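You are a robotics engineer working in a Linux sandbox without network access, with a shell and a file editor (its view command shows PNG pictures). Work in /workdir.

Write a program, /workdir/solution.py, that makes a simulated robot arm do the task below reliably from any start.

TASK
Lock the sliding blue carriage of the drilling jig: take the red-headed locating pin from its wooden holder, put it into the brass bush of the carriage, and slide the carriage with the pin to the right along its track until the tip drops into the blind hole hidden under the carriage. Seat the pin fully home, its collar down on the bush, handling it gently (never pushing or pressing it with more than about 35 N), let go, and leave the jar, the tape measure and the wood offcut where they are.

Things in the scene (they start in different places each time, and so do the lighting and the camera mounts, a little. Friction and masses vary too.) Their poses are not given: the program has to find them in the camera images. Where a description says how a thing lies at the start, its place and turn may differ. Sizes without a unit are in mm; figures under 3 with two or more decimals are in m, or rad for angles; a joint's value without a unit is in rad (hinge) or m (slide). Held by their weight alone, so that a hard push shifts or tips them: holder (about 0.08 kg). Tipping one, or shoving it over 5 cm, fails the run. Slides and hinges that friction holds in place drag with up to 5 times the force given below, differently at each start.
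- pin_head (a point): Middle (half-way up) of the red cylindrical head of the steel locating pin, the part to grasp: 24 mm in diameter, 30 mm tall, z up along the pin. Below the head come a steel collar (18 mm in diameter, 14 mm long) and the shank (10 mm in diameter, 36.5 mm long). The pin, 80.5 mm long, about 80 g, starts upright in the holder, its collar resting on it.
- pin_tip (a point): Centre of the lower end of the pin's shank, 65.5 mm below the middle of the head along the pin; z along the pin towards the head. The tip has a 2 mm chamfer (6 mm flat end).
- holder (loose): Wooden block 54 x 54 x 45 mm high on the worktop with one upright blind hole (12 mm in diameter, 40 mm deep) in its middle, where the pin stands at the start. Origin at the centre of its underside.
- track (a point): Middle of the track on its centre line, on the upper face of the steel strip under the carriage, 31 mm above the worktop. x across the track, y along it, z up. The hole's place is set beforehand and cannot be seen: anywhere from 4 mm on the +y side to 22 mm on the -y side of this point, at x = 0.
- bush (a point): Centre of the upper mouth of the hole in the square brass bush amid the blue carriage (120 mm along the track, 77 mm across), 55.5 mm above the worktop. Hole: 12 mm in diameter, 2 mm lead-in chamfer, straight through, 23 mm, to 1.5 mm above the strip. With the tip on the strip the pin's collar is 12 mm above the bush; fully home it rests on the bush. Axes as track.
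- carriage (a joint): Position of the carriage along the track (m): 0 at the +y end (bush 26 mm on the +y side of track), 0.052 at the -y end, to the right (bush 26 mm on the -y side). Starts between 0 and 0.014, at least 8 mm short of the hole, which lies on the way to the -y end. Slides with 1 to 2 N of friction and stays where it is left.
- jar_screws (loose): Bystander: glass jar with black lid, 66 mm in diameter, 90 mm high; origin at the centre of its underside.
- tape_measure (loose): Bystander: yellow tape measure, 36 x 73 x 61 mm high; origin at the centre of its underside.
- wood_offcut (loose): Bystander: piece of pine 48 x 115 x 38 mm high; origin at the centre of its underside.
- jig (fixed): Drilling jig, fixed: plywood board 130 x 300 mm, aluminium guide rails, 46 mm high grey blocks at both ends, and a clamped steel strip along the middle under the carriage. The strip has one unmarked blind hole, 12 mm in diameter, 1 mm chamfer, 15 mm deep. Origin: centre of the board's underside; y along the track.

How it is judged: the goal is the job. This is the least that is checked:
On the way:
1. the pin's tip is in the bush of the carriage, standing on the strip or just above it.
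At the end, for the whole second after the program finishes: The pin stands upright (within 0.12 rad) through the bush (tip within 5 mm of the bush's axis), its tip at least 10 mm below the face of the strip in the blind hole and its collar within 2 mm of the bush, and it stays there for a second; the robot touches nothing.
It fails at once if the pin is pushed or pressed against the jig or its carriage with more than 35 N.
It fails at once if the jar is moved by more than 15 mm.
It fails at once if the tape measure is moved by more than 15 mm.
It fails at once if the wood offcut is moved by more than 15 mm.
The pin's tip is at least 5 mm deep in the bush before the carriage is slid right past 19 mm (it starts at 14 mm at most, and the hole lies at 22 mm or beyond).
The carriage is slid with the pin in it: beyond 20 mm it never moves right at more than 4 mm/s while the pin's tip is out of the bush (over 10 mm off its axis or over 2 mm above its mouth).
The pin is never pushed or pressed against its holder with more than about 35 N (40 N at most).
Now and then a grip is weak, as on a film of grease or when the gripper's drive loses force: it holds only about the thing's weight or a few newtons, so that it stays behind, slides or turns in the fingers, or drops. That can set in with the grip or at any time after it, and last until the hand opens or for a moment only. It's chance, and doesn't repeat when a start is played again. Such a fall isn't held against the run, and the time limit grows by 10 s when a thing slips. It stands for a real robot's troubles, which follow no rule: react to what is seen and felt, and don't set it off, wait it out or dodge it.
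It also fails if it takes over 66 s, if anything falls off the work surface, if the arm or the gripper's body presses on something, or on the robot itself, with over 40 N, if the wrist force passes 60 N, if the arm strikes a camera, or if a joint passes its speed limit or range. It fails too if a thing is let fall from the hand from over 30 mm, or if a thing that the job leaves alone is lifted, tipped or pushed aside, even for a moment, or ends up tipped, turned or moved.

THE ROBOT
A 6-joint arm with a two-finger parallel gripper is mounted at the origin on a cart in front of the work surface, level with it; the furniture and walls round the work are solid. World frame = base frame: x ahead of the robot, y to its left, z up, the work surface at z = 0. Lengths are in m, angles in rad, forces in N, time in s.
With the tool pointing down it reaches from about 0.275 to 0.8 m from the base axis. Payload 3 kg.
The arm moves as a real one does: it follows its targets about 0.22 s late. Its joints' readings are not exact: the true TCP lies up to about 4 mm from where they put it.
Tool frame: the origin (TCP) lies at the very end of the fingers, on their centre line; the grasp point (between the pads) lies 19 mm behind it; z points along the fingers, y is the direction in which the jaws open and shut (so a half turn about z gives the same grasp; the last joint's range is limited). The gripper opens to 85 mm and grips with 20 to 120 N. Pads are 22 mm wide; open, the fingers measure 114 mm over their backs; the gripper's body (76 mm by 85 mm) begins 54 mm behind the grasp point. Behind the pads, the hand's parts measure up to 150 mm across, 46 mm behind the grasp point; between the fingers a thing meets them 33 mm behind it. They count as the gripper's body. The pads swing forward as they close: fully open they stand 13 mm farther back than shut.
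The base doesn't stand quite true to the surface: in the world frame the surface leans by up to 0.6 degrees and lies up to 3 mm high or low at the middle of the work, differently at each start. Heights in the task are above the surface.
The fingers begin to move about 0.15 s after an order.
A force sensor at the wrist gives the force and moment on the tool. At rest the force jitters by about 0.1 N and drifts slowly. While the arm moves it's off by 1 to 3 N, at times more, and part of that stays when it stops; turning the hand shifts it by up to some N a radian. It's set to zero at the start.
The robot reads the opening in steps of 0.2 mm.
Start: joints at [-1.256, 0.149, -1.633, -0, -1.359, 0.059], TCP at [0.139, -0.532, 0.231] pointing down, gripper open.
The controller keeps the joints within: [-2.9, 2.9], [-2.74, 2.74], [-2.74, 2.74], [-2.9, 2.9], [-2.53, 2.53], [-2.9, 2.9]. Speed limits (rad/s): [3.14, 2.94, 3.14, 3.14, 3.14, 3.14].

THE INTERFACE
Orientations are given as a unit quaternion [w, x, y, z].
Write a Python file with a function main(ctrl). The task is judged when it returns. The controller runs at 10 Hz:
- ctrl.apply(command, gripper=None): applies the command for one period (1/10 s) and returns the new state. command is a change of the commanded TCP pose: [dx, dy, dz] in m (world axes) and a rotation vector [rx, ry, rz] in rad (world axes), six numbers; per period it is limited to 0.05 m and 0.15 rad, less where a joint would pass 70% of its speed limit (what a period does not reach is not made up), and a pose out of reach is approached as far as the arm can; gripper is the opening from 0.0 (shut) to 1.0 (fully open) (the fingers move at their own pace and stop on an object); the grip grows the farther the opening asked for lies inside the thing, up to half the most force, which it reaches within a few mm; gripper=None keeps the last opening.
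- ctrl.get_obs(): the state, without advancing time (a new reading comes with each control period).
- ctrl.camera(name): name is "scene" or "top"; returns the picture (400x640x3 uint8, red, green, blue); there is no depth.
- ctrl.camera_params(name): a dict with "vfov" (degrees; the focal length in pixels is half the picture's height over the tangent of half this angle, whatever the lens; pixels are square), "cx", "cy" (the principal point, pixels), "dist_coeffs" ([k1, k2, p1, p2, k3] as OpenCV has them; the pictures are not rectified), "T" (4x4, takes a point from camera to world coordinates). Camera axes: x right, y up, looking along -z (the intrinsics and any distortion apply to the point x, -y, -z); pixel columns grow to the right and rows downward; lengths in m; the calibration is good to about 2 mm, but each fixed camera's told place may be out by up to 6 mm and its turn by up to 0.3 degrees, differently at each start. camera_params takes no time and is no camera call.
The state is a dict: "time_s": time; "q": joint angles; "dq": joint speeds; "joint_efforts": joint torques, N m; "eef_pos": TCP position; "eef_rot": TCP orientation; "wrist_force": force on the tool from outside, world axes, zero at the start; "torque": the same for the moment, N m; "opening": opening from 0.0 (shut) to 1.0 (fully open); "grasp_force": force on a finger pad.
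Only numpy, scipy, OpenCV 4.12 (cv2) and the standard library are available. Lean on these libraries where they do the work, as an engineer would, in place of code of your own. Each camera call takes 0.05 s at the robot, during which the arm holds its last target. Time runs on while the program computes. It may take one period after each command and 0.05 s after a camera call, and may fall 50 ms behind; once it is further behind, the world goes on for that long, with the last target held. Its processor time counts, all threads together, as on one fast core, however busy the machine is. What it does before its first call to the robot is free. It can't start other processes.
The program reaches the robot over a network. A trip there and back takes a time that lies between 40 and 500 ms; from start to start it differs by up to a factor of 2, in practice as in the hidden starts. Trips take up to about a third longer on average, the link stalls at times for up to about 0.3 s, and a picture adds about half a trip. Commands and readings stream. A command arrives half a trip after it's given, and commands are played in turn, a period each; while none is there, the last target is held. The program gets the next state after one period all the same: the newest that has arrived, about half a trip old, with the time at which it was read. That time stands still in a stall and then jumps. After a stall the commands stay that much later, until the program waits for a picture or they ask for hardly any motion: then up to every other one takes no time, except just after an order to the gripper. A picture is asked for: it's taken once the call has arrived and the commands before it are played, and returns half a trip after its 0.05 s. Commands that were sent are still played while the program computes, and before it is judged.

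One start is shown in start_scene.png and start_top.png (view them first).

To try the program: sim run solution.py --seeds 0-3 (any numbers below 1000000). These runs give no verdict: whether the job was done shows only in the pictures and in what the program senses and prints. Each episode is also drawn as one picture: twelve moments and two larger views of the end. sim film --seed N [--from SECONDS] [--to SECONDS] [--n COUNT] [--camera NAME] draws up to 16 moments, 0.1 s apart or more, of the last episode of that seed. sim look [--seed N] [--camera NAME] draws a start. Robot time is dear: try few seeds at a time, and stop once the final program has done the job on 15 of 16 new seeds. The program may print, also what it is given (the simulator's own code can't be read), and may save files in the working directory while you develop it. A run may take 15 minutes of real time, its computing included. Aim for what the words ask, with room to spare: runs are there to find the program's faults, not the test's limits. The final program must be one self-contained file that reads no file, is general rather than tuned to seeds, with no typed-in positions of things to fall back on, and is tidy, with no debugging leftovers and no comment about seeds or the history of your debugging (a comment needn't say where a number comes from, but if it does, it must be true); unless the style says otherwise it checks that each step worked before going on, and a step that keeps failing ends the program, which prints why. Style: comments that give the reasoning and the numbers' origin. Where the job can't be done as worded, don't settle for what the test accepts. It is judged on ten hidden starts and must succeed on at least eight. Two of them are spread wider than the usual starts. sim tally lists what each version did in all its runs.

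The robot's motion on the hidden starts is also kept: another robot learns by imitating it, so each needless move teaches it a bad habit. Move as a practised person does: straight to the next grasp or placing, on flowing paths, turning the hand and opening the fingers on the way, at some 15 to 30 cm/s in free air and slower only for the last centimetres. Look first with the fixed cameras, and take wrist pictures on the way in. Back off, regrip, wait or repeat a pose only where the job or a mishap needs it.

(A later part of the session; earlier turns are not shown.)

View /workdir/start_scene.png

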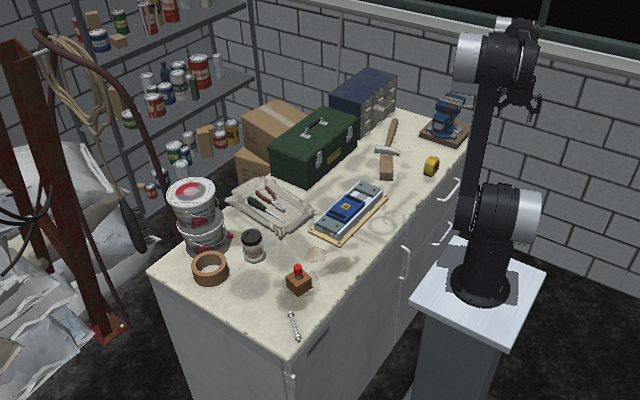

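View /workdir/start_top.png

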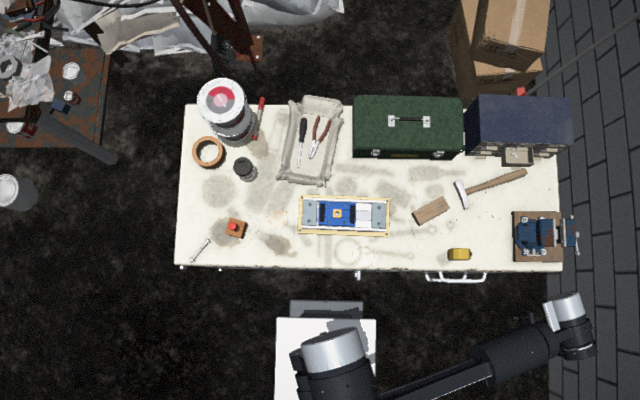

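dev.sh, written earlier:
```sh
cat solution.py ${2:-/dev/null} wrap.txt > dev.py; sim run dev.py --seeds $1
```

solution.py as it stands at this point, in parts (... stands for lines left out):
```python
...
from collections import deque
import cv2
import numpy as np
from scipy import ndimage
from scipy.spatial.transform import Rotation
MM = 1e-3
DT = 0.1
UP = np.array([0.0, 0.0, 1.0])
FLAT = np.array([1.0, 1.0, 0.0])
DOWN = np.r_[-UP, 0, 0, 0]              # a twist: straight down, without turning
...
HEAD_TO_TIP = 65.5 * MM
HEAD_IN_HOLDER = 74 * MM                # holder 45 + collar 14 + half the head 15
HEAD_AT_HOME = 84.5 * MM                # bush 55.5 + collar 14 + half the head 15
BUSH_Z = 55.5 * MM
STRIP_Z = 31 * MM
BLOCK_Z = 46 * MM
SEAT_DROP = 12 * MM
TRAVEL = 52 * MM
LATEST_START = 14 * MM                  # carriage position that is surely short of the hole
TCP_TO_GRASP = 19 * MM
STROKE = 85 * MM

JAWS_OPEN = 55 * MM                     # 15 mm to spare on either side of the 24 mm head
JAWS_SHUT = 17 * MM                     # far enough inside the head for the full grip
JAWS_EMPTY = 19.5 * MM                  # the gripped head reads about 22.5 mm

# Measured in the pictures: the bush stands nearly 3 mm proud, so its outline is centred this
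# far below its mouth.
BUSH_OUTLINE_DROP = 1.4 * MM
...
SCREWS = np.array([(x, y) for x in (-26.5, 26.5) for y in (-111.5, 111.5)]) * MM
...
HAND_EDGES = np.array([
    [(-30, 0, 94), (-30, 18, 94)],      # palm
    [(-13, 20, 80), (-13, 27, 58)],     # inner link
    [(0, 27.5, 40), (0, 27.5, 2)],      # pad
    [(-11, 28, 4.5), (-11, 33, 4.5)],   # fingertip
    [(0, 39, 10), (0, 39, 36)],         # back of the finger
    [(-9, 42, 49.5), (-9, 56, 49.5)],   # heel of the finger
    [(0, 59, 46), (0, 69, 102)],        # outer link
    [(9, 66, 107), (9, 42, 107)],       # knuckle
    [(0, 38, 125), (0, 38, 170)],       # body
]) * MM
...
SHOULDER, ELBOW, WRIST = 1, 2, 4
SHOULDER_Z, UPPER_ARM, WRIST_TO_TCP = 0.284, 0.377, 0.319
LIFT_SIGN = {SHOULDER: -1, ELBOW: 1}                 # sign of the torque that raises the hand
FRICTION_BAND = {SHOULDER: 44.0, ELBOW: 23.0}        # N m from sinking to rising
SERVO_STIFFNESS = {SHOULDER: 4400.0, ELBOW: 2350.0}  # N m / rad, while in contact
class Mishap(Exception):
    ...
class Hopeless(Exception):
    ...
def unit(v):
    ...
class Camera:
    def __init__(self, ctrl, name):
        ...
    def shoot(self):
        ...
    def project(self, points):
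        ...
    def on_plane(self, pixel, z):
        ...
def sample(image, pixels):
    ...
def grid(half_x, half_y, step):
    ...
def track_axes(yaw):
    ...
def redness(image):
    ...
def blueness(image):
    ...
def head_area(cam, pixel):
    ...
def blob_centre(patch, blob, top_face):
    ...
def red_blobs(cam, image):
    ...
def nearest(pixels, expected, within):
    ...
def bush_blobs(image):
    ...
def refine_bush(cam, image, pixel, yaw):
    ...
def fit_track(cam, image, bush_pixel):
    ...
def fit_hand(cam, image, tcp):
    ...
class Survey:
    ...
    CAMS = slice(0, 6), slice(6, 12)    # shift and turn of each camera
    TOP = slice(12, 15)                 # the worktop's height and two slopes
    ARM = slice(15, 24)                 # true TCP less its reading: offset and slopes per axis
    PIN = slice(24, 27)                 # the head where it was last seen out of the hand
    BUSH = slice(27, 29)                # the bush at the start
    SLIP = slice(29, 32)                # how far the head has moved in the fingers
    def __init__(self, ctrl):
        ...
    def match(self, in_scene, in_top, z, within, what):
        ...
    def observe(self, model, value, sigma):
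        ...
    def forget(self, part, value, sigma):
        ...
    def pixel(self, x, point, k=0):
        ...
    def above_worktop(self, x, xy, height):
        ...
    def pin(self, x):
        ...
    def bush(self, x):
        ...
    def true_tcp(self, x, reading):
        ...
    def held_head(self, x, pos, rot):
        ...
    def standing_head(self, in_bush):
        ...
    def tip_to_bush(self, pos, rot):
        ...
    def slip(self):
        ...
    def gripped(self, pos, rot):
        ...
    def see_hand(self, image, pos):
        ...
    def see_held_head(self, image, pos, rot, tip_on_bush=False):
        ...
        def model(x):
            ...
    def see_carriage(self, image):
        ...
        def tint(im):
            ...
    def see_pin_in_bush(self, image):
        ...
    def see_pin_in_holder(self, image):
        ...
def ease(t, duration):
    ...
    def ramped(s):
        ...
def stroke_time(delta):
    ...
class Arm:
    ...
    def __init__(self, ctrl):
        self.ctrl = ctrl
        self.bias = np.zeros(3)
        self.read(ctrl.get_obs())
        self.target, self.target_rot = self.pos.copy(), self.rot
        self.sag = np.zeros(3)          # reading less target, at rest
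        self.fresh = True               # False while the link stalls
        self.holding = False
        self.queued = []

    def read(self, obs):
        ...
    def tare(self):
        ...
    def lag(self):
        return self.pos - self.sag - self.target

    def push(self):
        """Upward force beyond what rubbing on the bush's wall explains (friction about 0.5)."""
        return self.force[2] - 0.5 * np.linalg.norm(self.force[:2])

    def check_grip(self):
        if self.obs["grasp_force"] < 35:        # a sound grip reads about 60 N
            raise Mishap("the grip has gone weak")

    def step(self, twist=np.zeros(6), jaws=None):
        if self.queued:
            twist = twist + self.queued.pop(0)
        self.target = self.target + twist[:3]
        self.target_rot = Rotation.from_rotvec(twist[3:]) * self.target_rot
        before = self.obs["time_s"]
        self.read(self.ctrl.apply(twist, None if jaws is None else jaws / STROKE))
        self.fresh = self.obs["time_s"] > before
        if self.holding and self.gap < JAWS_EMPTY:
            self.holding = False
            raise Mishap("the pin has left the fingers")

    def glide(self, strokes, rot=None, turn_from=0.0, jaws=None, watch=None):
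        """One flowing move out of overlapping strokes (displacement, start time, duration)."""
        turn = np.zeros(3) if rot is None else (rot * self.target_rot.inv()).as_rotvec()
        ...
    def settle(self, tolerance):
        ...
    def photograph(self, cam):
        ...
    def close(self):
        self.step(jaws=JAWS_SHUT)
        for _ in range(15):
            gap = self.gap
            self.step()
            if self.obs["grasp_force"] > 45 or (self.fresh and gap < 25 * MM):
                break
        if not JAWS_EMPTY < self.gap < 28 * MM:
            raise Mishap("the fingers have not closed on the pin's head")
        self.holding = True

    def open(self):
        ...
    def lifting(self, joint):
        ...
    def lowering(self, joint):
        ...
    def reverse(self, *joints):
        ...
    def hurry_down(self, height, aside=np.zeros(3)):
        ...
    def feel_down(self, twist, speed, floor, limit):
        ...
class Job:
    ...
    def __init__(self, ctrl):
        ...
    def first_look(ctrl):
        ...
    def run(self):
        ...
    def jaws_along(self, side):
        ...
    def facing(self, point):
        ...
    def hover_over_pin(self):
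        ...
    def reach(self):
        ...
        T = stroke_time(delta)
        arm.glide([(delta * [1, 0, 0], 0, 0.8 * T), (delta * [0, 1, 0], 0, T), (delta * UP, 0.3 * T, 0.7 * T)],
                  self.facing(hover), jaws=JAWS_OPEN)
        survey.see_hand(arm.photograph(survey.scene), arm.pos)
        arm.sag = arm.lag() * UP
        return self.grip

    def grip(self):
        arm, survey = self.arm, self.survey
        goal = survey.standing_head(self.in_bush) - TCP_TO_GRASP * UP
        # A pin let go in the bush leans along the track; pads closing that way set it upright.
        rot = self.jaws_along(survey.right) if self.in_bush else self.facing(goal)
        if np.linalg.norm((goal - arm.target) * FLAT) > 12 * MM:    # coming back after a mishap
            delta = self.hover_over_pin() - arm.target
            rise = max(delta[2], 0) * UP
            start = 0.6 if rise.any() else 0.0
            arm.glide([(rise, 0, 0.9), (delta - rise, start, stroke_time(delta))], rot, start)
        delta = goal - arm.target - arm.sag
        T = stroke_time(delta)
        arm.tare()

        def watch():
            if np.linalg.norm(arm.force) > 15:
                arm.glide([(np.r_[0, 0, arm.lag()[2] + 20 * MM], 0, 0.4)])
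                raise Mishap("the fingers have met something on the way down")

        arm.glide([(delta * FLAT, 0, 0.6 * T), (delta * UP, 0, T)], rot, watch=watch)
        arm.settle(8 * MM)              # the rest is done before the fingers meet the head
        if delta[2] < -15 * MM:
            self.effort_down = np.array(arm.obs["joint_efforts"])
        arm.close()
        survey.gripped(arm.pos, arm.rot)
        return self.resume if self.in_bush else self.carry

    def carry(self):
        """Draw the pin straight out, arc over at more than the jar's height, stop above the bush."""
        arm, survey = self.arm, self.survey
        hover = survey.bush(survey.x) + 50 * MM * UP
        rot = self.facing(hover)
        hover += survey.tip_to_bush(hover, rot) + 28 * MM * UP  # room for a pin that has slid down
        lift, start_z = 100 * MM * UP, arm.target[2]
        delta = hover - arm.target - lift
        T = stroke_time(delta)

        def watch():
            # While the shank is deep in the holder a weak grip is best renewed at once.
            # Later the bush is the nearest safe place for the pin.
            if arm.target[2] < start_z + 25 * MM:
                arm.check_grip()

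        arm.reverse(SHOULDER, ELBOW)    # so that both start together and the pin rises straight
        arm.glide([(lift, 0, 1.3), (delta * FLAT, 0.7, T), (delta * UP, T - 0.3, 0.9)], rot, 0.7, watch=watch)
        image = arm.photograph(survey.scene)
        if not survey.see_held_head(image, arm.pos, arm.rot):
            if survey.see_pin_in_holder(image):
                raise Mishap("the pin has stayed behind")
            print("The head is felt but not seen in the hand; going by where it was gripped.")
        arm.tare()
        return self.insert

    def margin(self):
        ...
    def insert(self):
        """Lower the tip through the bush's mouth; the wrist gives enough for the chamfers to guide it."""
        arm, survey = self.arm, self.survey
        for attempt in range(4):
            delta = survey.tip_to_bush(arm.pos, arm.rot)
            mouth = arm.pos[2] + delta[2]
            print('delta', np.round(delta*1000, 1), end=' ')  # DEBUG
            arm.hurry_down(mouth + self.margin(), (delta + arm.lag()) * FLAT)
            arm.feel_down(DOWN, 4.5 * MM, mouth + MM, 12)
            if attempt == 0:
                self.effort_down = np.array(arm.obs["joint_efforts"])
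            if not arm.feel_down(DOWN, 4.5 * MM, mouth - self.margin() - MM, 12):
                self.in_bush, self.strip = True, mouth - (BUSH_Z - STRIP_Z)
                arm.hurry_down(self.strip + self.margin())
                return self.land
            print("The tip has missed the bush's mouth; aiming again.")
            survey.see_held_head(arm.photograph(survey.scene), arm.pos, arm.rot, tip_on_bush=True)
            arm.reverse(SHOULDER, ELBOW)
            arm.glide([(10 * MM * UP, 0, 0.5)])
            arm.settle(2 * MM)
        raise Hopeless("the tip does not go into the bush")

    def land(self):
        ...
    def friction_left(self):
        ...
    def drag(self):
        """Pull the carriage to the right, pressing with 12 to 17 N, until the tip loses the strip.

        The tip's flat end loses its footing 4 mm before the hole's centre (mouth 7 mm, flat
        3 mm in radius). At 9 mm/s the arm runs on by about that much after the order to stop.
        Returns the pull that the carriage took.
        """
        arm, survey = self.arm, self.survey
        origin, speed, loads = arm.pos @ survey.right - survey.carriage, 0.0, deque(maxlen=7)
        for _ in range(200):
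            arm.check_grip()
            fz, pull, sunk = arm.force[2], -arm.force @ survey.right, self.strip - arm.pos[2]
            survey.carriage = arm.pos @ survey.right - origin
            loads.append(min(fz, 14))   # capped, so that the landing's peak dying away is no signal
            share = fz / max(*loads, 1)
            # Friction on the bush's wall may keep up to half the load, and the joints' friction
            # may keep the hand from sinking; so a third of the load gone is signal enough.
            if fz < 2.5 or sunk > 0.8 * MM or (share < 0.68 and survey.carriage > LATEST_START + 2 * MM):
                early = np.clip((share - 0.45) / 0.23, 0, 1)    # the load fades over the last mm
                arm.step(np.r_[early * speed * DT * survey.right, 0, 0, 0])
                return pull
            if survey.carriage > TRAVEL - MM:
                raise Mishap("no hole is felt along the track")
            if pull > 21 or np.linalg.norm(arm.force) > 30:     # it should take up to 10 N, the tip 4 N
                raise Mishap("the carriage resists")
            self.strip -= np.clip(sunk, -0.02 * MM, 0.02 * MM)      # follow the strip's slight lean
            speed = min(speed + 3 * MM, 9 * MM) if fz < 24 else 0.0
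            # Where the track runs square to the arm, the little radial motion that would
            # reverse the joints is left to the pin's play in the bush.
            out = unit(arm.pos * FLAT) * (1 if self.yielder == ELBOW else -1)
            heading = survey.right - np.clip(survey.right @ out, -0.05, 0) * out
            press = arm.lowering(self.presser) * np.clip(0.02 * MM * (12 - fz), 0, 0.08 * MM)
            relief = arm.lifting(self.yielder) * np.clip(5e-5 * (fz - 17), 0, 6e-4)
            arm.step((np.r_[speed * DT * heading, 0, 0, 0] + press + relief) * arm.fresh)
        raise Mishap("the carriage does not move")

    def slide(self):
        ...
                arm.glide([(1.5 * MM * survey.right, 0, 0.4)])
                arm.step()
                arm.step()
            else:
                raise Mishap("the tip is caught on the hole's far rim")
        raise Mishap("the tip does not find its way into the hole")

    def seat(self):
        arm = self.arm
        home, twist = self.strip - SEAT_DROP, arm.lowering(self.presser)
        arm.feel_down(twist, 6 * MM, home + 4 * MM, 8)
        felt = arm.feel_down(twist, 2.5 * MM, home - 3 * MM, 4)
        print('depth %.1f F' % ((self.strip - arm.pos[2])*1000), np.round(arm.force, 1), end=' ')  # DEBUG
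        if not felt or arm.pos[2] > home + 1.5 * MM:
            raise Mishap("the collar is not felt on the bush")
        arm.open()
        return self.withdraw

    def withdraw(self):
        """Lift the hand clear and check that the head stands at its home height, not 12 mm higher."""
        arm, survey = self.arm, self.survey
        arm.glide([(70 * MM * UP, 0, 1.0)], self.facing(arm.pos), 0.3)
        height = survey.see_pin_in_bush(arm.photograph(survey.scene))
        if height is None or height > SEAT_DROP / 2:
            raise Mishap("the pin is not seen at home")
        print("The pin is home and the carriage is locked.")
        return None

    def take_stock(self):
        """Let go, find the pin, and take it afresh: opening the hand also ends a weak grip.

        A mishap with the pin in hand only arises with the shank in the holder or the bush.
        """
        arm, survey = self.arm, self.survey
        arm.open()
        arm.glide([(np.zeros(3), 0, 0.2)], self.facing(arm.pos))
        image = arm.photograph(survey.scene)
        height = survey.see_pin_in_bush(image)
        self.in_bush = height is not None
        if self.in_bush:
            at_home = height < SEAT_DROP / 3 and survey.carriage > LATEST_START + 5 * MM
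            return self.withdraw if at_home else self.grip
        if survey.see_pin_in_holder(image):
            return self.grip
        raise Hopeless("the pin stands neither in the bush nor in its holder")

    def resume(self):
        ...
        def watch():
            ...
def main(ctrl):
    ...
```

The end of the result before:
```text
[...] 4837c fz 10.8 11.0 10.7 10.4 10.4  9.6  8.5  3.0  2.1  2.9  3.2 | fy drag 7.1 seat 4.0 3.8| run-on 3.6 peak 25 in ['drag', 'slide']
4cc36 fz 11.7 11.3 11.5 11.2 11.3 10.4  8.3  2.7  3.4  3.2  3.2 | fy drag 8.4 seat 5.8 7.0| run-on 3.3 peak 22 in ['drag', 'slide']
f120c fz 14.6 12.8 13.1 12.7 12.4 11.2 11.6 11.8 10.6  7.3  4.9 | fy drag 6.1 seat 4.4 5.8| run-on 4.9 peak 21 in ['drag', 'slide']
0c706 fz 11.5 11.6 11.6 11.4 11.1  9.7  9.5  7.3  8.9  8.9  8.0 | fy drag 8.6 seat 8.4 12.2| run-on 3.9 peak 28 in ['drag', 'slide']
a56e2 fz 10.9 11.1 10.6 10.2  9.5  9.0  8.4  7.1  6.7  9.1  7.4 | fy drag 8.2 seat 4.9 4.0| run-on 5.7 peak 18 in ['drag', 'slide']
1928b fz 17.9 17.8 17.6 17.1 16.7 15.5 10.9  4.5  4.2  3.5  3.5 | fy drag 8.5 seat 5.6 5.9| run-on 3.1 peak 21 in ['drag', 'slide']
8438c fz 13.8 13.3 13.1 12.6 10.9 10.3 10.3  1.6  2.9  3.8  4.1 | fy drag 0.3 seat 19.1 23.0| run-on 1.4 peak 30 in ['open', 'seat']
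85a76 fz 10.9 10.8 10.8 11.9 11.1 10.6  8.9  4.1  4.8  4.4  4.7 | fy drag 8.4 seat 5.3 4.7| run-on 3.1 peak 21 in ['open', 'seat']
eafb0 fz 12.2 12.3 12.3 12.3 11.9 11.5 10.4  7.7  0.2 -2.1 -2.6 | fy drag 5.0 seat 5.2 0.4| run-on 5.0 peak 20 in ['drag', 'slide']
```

```bash
cd /workdir; python3 - <<'E'
s=open('solution.py').read()
def rep(a,b,n=1):
    global s
    assert s.count(a)==n,(a,s.count(a))
    s=s.replace(a,b)
def cut(a,b,new):
    global s
    i=s.index(a);j=s.index(b,i);s=s[:i]+new+s[j:]
cut("    def check_grip(self):","    def step(","")
rep("        self.holding = False\n        self.queued = []\n","        self.holding = False\n        self.can_let_go = True          # whether the holder or the bush would keep the pin upright\n        self.queued = []                # twists to be added to the next steps\n")
rep('''            raise Mishap("the pin has left the fingers")
''','''            raise Mishap("the pin has left the fingers")
        # A sound grip reads about 60 N. In mid-air a weak one is carried on to the bush.
        if self.holding and self.can_let_go and self.obs["grasp_force"] < 35:
            raise Mishap("the grip has gone weak")
''')
rep("        self.holding = True\n","        self.holding = self.can_let_go = True\n")
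cut("            # While the shank is deep in the holder","        arm.reverse(SHOULDER, ELBOW)    # so","            arm.can_let_go &= arm.target[2] < start_z + 20 * MM     # shank still deep in the holder\n\n")
rep("            arm.check_grip()\n","")
rep("                arm.hurry_down(self.strip + self.margin())\n","                arm.hurry_down(self.strip + self.margin())\n                arm.can_let_go = True\n")
rep('''    def seat(self):
        arm = self.arm
''','''    def seat(self):
        """Lower the pin until its collar is felt on the bush, 12 mm down, and let go."""
        arm, right = self.arm, self.survey.right
        pull = -arm.force @ right
        if pull > 12:
            # The arm has run on and leans on the hole's far side. Easing off takes 4 mm for
            # the base joint's friction, and the arm gives about 1 mm per 5 N.
            arm.queued = [np.r_[-right, 0, 0, 0] * (4 + (pull - 6) / 5) * MM / 4] * 4
''')
rep("        if height is None or height > SEAT_DROP / 2:","        if height is None or height > 7 * MM:")
rep("            at_home = height < SEAT_DROP / 3 and survey.carriage > LATEST_START + 5 * MM\n","            # The picture gives the height to about 3 mm, and a leaning pin looks up to 4 mm lower.\n            at_home = height < 5 * MM and survey.carriage > LATEST_START + 5 * MM\n")
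rep("    def grip(self):\n",'''    def grip(self):
        """Go down round the head and close on it."""
''')
rep("JAWS_OPEN = 55","# Openings of the fingers.\nJAWS_OPEN = 55")
open('dbg.py','w').write(s)
open('solution.py','w').write(''.join(l for l in s.splitlines(True) if '# DEBUG' not in l))
E
sed -i 's/cat solution.py/cat dbg.py/' dev.sh; python3 -m pyflakes solution.py 2>&1 | head; awk 'length>115' solution.py; sed -n '/^class Arm/,$p' solution.py; sim run solution.py --seeds 100-107 | grep -v drawn
```

```text
class Arm:
    """Keeps the commanded pose and the latest readings.

    Shoulder and elbow have heavy friction. In free air their servos overcome it within a
    second of a reversal, but above about 5 N of contact force they act as plain springs, and
    a reversing joint stands still for 10 mrad while the other one presses on: some 25 N more
    on the pin. So neither joint is asked to reverse while the pin is loaded.
    """

    def __init__(self, ctrl):
        self.ctrl = ctrl
        self.bias = np.zeros(3)
        self.read(ctrl.get_obs())
        self.target, self.target_rot = self.pos.copy(), self.rot
        self.sag = np.zeros(3)          # reading less target, at rest
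        self.fresh = True               # False while the link stalls
        self.holding = False
        self.can_let_go = True          # whether the holder or the bush would keep the pin upright
        self.queued = []                # twists to be added to the next steps

    def read(self, obs):
        self.obs = obs
        self.pos = np.array(obs["eef_pos"])
        self.rot = Rotation.from_quat(np.roll(obs["eef_rot"], -1))
        self.force = np.array(obs["wrist_force"]) - self.bias
        self.gap = obs["opening"] * STROKE

    def tare(self):
        self.bias, self.force = self.bias + self.force, np.zeros(3)

    def lag(self):
        return self.pos - self.sag - self.target

    def push(self):
        """Upward force beyond what rubbing on the bush's wall explains (friction about 0.5)."""
        return self.force[2] - 0.5 * np.linalg.norm(self.force[:2])

    def step(self, twist=np.zeros(6), jaws=None):
        if self.queued:
            twist = twist + self.queued.pop(0)
        self.target = self.target + twist[:3]
        self.target_rot = Rotation.from_rotvec(twist[3:]) * self.target_rot
        before = self.obs["time_s"]
        self.read(self.ctrl.apply(twist, None if jaws is None else jaws / STROKE))
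        self.fresh = self.obs["time_s"] > before
        if self.holding and self.gap < JAWS_EMPTY:
            self.holding = False
            raise Mishap("the pin has left the fingers")
        # A sound grip reads about 60 N. In mid-air a weak one is carried on to the bush.
        if self.holding and self.can_let_go and self.obs["grasp_force"] < 35:
            raise Mishap("the grip has gone weak")

    def glide(self, strokes, rot=None, turn_from=0.0, jaws=None, watch=None):
        """One flowing move out of overlapping strokes (displacement, start time, duration)."""
        turn = np.zeros(3) if rot is None else (rot * self.target_rot.inv()).as_rotvec()
        # A turn peaks at twice its mean rate; this keeps it under the 1.5 rad/s that is allowed.
        total = max(turn_from + np.linalg.norm(turn) / 0.65, *(start + T for _, start, T in strokes))
        strokes = [(np.r_[delta, 0, 0, 0], *timing) for delta, *timing in strokes]
        strokes.append((np.r_[0, 0, 0, turn], turn_from, total - turn_from))
        for t in np.arange(0, total - 1e-6, DT):
            self.step(sum(twist * (ease(t + DT - start, duration) - ease(t - start, duration))
                          for twist, start, duration in strokes), jaws if t == 0 else None)
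            if watch:
                watch()

    def settle(self, tolerance):
        for _ in range(15):
            if np.linalg.norm(self.lag()) < tolerance and not self.queued:
                return
            self.step()

    def photograph(self, cam):
        self.settle(5 * MM)             # the rest dies away while the call is on its way
        image = cam.shoot()
        self.read(self.ctrl.get_obs())
        return image

    def close(self):
        self.step(jaws=JAWS_SHUT)
        for _ in range(15):
            gap = self.gap
            self.step()
            if self.obs["grasp_force"] > 45 or (self.fresh and gap < 25 * MM):
                break
        if not JAWS_EMPTY < self.gap < 28 * MM:
            raise Mishap("the fingers have not closed on the pin's head")
        self.holding = self.can_let_go = True

    def open(self):
        self.holding = False
        self.step(jaws=JAWS_OPEN)
        for _ in range(15):
            if self.gap > 27 * MM:
                return
            self.step()
        raise Mishap("the fingers do not open")

    def lifting(self, joint):
        """The twist per radian of one pitch joint alone, in the sense that raises the hand."""
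        out, bend = unit(self.pos * FLAT), self.obs["q"][SHOULDER]
        pivot = {SHOULDER: SHOULDER_Z * UP,
                 ELBOW: SHOULDER_Z * UP + UPPER_ARM * (np.sin(bend) * out + np.cos(bend) * UP),
                 WRIST: self.pos - self.rot.apply([0, 0, WRIST_TO_TCP])}[joint]
        axis = np.cross(out, UP)
        return np.r_[np.cross(axis, self.pos - pivot), axis]

    def lowering(self, joint):
        """The twist per metre that lowers the shank straight down by one joint and the wrist.

        It tilts the pin by less than 2 mrad per mm, well within its play in the bush.
        """
        twists = np.array([self.lifting(joint), self.lifting(WRIST)])
        shank = twists[:, :3] + np.cross(twists[:, 3:], -35 * MM * UP)
        return np.linalg.solve([shank @ unit(self.pos * FLAT), shank @ UP], [0, -1]) @ twists

    def reverse(self, *joints):
        """Lead these joints upward for 0.3 s, which takes up their friction but hardly moves them.

        In free air a reversal was measured to need about 2 mrad s of servo error.
        """
        twist = sum(self.lifting(joint) for joint in joints)
        self.queued = [6.8e-3 * twist, 0, 0, -5.6e-3 * twist]

    def hurry_down(self, height, aside=np.zeros(3)):
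        """Go down to where contact becomes possible, putting a sideways offset right early on."""
        speed = 0.0
        while (room := self.target[2] + self.sag[2] - height) > 0.3 * MM and self.push() < 3.5:
            speed = min(speed + 1.5 * MM, 5 * MM, max(0.55 * room, 0.4 * MM), room)
            aside = 0.5 * aside
            self.step(speed * DOWN + np.r_[aside, 0, 0, 0])

    def feel_down(self, twist, speed, floor, limit):
        """Go down until the push passes the limit (True) or the TCP passes the floor (False).

        A reaction takes about 0.4 s and the arm gives 10 to 17 N per mm, so each mm/s adds
        some 5 N to the limit: hence the low speeds, and no motion on stale readings.
        """
        for _ in range(120):
            if self.pos[2] < floor:
                return False
            if self.push() > limit or np.linalg.norm(self.force) > 25:
                return True
            self.step(twist * (1.5 * MM if self.push() > 2.5 else speed) * DT * self.fresh)
        raise Mishap("the hand does not go down")


# ---------------------------------------------------------------- the job

class Job:
    """Each stage returns the next one; a Mishap leads to take_stock."""

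    def __init__(self, ctrl):
        self.survey = self.first_look(ctrl)
        self.arm = Arm(ctrl)
        self.in_bush = False            # whether the pin's tip has gone into the bush
        self.strip = None               # the TCP's height with the tip on the strip
        self.effort_down = None         # the joint torques while sinking freely
        self.yielder = self.presser = None

    @staticmethod
    def first_look(ctrl):
        for _ in range(3):
            try:
                return Survey(ctrl)
            except Mishap as why:
                print(f"Looking again: {why}.")
        raise Hopeless("the pin and the jig are not found in the pictures")

    def run(self):
        stage, mishaps = self.reach, 0
        while stage:
            try:
                stage = stage()
            except Mishap as why:
                mishaps += 1
                if mishaps > 7:
                    raise Hopeless(f"too many mishaps, the last one: {why}") from why
                print(f"Recovering: {why}.")
                stage = self.take_stock

    def jaws_along(self, side):
        """Pointing down with the jaws closing along this direction, by the least turn."""
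        side = side * np.copysign(1, side @ self.arm.target_rot.apply([0, 1, 0]))
        return Rotation.from_matrix(np.column_stack([np.cross(side, -UP), side, -UP]))

    def facing(self, point):
        """The jaws across the scene camera's line of sight, so that it sees the head between them."""
        return self.jaws_along(unit(np.cross(UP, point - self.survey.scene.pos)))

    def hover_over_pin(self):
        return self.survey.standing_head(self.in_bush) + 36 * MM * UP   # fingertips 21 mm above it

    def reach(self):
        """Swing over to the pin; leading with x keeps the path well away from the base."""
        arm, survey = self.arm, self.survey
        hover = self.hover_over_pin()
        delta = hover - arm.target
        T = stroke_time(delta)
        arm.glide([(delta * [1, 0, 0], 0, 0.8 * T), (delta * [0, 1, 0], 0, T), (delta * UP, 0.3 * T, 0.7 * T)],
                  self.facing(hover), jaws=JAWS_OPEN)
        survey.see_hand(arm.photograph(survey.scene), arm.pos)
        arm.sag = arm.lag() * UP
        return self.grip

    def grip(self):
        """Go down round the head and close on it."""
        arm, survey = self.arm, self.survey
        goal = survey.standing_head(self.in_bush) - TCP_TO_GRASP * UP
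        # A pin let go in the bush leans along the track; pads closing that way set it upright.
        rot = self.jaws_along(survey.right) if self.in_bush else self.facing(goal)
        if np.linalg.norm((goal - arm.target) * FLAT) > 12 * MM:    # coming back after a mishap
            delta = self.hover_over_pin() - arm.target
            rise = max(delta[2], 0) * UP
            start = 0.6 if rise.any() else 0.0
            arm.glide([(rise, 0, 0.9), (delta - rise, start, stroke_time(delta))], rot, start)
        delta = goal - arm.target - arm.sag
        T = stroke_time(delta)
        arm.tare()

        def watch():
            if np.linalg.norm(arm.force) > 15:
                arm.glide([(np.r_[0, 0, arm.lag()[2] + 20 * MM], 0, 0.4)])
                raise Mishap("the fingers have met something on the way down")

        arm.glide([(delta * FLAT, 0, 0.6 * T), (delta * UP, 0, T)], rot, watch=watch)
        arm.settle(8 * MM)              # the rest is done before the fingers meet the head
        if delta[2] < -15 * MM:
            self.effort_down = np.array(arm.obs["joint_efforts"])
        arm.close()
        survey.gripped(arm.pos, arm.rot)
        return self.resume if self.in_bush else self.carry

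    def carry(self):
        """Draw the pin straight out, arc over at more than the jar's height, stop above the bush."""
        arm, survey = self.arm, self.survey
        hover = survey.bush(survey.x) + 50 * MM * UP
        rot = self.facing(hover)
        hover += survey.tip_to_bush(hover, rot) + 28 * MM * UP  # room for a pin that has slid down
        lift, start_z = 100 * MM * UP, arm.target[2]
        delta = hover - arm.target - lift
        T = stroke_time(delta)

        def watch():
            arm.can_let_go &= arm.target[2] < start_z + 20 * MM     # shank still deep in the holder

        arm.reverse(SHOULDER, ELBOW)    # so that both start together and the pin rises straight
        arm.glide([(lift, 0, 1.3), (delta * FLAT, 0.7, T), (delta * UP, T - 0.3, 0.9)], rot, 0.7, watch=watch)
        image = arm.photograph(survey.scene)
        if not survey.see_held_head(image, arm.pos, arm.rot):
            if survey.see_pin_in_holder(image):
                raise Mishap("the pin has stayed behind")
            print("The head is felt but not seen in the hand; going by where it was gripped.")
        arm.tare()
        return self.insert

    def margin(self):
        """How far above a face to slow down; heights are good to about 1.5 mm unless the pin slid."""
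        return 3 * MM if self.survey.slip() < 2 * MM else 6 * MM

    def insert(self):
        """Lower the tip through the bush's mouth; the wrist gives enough for the chamfers to guide it."""
        arm, survey = self.arm, self.survey
        for attempt in range(4):
            delta = survey.tip_to_bush(arm.pos, arm.rot)
            mouth = arm.pos[2] + delta[2]
            arm.hurry_down(mouth + self.margin(), (delta + arm.lag()) * FLAT)
            arm.feel_down(DOWN, 4.5 * MM, mouth + MM, 12)
            if attempt == 0:
                self.effort_down = np.array(arm.obs["joint_efforts"])
            if not arm.feel_down(DOWN, 4.5 * MM, mouth - self.margin() - MM, 12):
                self.in_bush, self.strip = True, mouth - (BUSH_Z - STRIP_Z)
                arm.hurry_down(self.strip + self.margin())
                arm.can_let_go = True
                return self.land
            print("The tip has missed the bush's mouth; aiming again.")
            survey.see_held_head(arm.photograph(survey.scene), arm.pos, arm.rot, tip_on_bush=True)
            arm.reverse(SHOULDER, ELBOW)
            arm.glide([(10 * MM * UP, 0, 0.5)])
            arm.settle(2 * MM)
        raise Hopeless("the tip does not go into the bush")

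    def land(self):
        """Set the tip on the strip with the joints already going the ways the slide needs.

        Along a track that leads outward the elbow rises while the shoulder sinks; inward it is
        the other way round. The sinking joint presses, the rising one yields, and together
        they make a soft spring.
        """
        arm, survey = self.arm, self.survey
        outward = unit((arm.pos + 12 * MM * survey.right) * FLAT) @ survey.right > 0
        self.yielder, self.presser = (ELBOW, SHOULDER) if outward else (SHOULDER, ELBOW)
        if self.friction_left() > 0.5 * FRICTION_BAND[self.yielder]:
            arm.reverse(self.yielder)
        felt = arm.feel_down(arm.lowering(self.presser), 3 * MM, self.strip - 6 * MM, 4)
        if not felt or arm.pos[2] > self.strip + 7 * MM:
            raise Mishap("the strip is not felt where it should be")
        if survey.slip() > 6 * MM:
            raise Mishap("the pin has slid too far in the fingers for dragging")
        # If the pin rubbed in the bush, the servo was a plain spring and the joint has not
        # reversed; its torque tells how much more lead it needs.
        while arm.queued:
            arm.step()
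        left = self.friction_left()
        if left > 0.25 * FRICTION_BAND[self.yielder]:
            arm.step(arm.lifting(self.yielder) * left / SERVO_STIFFNESS[self.yielder])
        return self.slide

    def friction_left(self):
        """The torque that the yielding joint still lacks to begin rising."""
        arm, joint = self.arm, self.yielder
        gained = LIFT_SIGN[joint] * (arm.obs["joint_efforts"][joint] - self.effort_down[joint])
        band = FRICTION_BAND[joint]
        return min(band, band - gained - arm.force[2] * arm.lifting(joint)[2])

    def drag(self):
        """Pull the carriage to the right, pressing with 12 to 17 N, until the tip loses the strip.

        The tip's flat end loses its footing 4 mm before the hole's centre (mouth 7 mm, flat
        3 mm in radius). At 9 mm/s the arm runs on by about that much after the order to stop.
        Returns the pull that the carriage took.
        """
        arm, survey = self.arm, self.survey
        origin, speed, loads = arm.pos @ survey.right - survey.carriage, 0.0, deque(maxlen=7)
        for _ in range(200):
            fz, pull, sunk = arm.force[2], -arm.force @ survey.right, self.strip - arm.pos[2]
            survey.carriage = arm.pos @ survey.right - origin
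            loads.append(min(fz, 14))   # capped, so that the landing's peak dying away is no signal
            share = fz / max(*loads, 1)
            # Friction on the bush's wall may keep up to half the load, and the joints' friction
            # may keep the hand from sinking; so a third of the load gone is signal enough.
            if fz < 2.5 or sunk > 0.8 * MM or (share < 0.68 and survey.carriage > LATEST_START + 2 * MM):
                early = np.clip((share - 0.45) / 0.23, 0, 1)    # the load fades over the last mm
                arm.step(np.r_[early * speed * DT * survey.right, 0, 0, 0])
                return pull
            if survey.carriage > TRAVEL - MM:
                raise Mishap("no hole is felt along the track")
            if pull > 21 or np.linalg.norm(arm.force) > 30:     # it should take up to 10 N, the tip 4 N
                raise Mishap("the carriage resists")
            self.strip -= np.clip(sunk, -0.02 * MM, 0.02 * MM)      # follow the strip's slight lean
            speed = min(speed + 3 * MM, 9 * MM) if fz < 24 else 0.0
            # Where the track runs square to the arm, the little radial motion that would
            # reverse the joints is left to the pin's play in the bush.
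            out = unit(arm.pos * FLAT) * (1 if self.yielder == ELBOW else -1)
            heading = survey.right - np.clip(survey.right @ out, -0.05, 0) * out
            press = arm.lowering(self.presser) * np.clip(0.02 * MM * (12 - fz), 0, 0.08 * MM)
            relief = arm.lifting(self.yielder) * np.clip(5e-5 * (fz - 17), 0, 6e-4)
            arm.step((np.r_[speed * DT * heading, 0, 0, 0] + press + relief) * arm.fresh)
        raise Mishap("the carriage does not move")

    def slide(self):
        """Drag until the tip loses the strip, then feel whether that was the hole."""
        arm, survey = self.arm, self.survey
        self.strip = arm.pos[2]
        origin = arm.pos @ survey.right - survey.carriage
        pull = self.drag()
        for _ in range(6):
            # The two chamfers together are 3 mm deep; below that the shank is in the hole.
            blocked = arm.feel_down(arm.lowering(self.presser), 4.5 * MM, self.strip - 3.5 * MM, 10)
            survey.carriage = arm.pos @ survey.right - origin
            if not blocked:
                return self.seat
            if arm.pos[2] > self.strip - 0.6 * MM:
                pull = self.drag()
            elif -arm.force @ survey.right < pull:      # the near rim helps the pull along
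                arm.glide([(1.5 * MM * survey.right, 0, 0.4)])
                arm.step()
                arm.step()
            else:
                raise Mishap("the tip is caught on the hole's far rim")
        raise Mishap("the tip does not find its way into the hole")

    def seat(self):
        """Lower the pin until its collar is felt on the bush, 12 mm down, and let go."""
        arm, right = self.arm, self.survey.right
        pull = -arm.force @ right
        if pull > 12:
            # The arm has run on and leans on the hole's far side. Easing off takes 4 mm for
            # the base joint's friction, and the arm gives about 1 mm per 5 N.
            arm.queued = [np.r_[-right, 0, 0, 0] * (4 + (pull - 6) / 5) * MM / 4] * 4
        home, twist = self.strip - SEAT_DROP, arm.lowering(self.presser)
        arm.feel_down(twist, 6 * MM, home + 4 * MM, 8)
        felt = arm.feel_down(twist, 2.5 * MM, home - 3 * MM, 4)
        if not felt or arm.pos[2] > home + 1.5 * MM:
            raise Mishap("the collar is not felt on the bush")
        arm.open()
        return self.withdraw

    def withdraw(self):
        """Lift the hand clear and check that the head stands at its home height, not 12 mm higher."""
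        arm, survey = self.arm, self.survey
        arm.glide([(70 * MM * UP, 0, 1.0)], self.facing(arm.pos), 0.3)
        height = survey.see_pin_in_bush(arm.photograph(survey.scene))
        if height is None or height > 7 * MM:
            raise Mishap("the pin is not seen at home")
        print("The pin is home and the carriage is locked.")
        return None

    def take_stock(self):
        """Let go, find the pin, and take it afresh: opening the hand also ends a weak grip.

        A mishap with the pin in hand only arises with the shank in the holder or the bush.
        """
        arm, survey = self.arm, self.survey
        arm.open()
        arm.glide([(np.zeros(3), 0, 0.2)], self.facing(arm.pos))
        image = arm.photograph(survey.scene)
        height = survey.see_pin_in_bush(image)
        self.in_bush = height is not None
        if self.in_bush:
            # The picture gives the height to about 3 mm, and a leaning pin looks up to 4 mm lower.
            at_home = height < 5 * MM and survey.carriage > LATEST_START + 5 * MM
            return self.withdraw if at_home else self.grip
        if survey.see_pin_in_holder(image):
            return self.grip
        raise Hopeless("the pin stands neither in the bush nor in its holder")

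    def resume(self):
        """Go on from a new grip in the bush, first backing up over ground where the hole may lie."""
        arm, survey = self.arm, self.survey
        self.strip = arm.pos[2]
        restart = LATEST_START if survey.carriage > TRAVEL - 3 * MM else survey.carriage - 8 * MM

        def watch():
            if np.linalg.norm(arm.force[:2]) > 15:
                raise Mishap("the carriage does not slide back")

        if survey.carriage > LATEST_START + 3 * MM:
            # 4 mm more than the carriage is to move, for the pin's play and the arm's give.
            back, before = survey.carriage - restart + 4 * MM, arm.pos
            arm.reverse(SHOULDER, ELBOW)
            arm.glide([(6 * MM * UP, 0, 0.5), (-back * survey.right, 0.6, 0.5 + back / 0.025)], watch=watch)
            for _ in range(3):          # the arm follows some 0.3 s late
                arm.step()
                watch()
            survey.carriage += (arm.pos - before) @ survey.right
        return self.land


def main(ctrl):
    try:
        Job(ctrl).run()
    except Hopeless as why:
        print(f"Stopped: {why}.")
seed 100: ran (23.39 s)
  peaks (forces smoothed over 0.04 s; joint_speed as a share of its limit): {'wrist_N': 18.09, 'joint_speed': 0.22}
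  printed:
    The pin is home and the carriage is locked.
seed 101: ran (23.86 s)
  peaks (forces smoothed over 0.04 s; joint_speed as a share of its limit): {'wrist_N': 18.33, 'joint_speed': 0.23}
  printed:
    The pin is home and the carriage is locked.
seed 102: ran (25.5 s)
  peaks (forces smoothed over 0.04 s; joint_speed as a share of its limit): {'wrist_N': 18.21, 'joint_speed': 0.25}
  printed:
    The pin is home and the carriage is locked.
seed 103: ran (26.42 s, 0.05 s of it while the program computed)
  peaks (forces smoothed over 0.04 s; joint_speed as a share of its limit): {'wrist_N': 21.89, 'joint_speed': 0.23}
  printed:
    The pin is home and the carriage is locked.
seed 104: ran (27.37 s)
  peaks (forces smoothed over 0.04 s; joint_speed as a share of its limit): {'wrist_N': 26.83, 'joint_speed': 0.24}
  printed:
    The pin is home and the carriage is locked.
seed 105: ran (33.96 s, 0.31 s of it while the program computed)
  peaks (forces smoothed over 0.04 s; joint_speed as a share of its limit): {'wrist_N': 20.17, 'joint_speed': 0.24}
  printed:
    Recovering: the grip has gone weak.
    Recovering: the grip has gone weak.
    Recovering: the grip has gone weak.
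    The pin is home and the carriage is locked.
seed 106: ran (29.23 s)
  peaks (forces smoothed over 0.04 s; joint_speed as a share of its limit): {'wrist_N': 16.13, 'joint_speed': 0.25}
  printed:
    The pin is home and the carriage is locked.
seed 107: ran (25.64 s, 0.21 s of it while the program computed)
  peaks (forces smoothed over 0.04 s; joint_speed as a share of its limit): {'wrist_N': 18.45, 'joint_speed': 0.27}
  printed:
    Recovering: the grip has gone weak.
    The pin is home and the carriage is locked.
8 run
```

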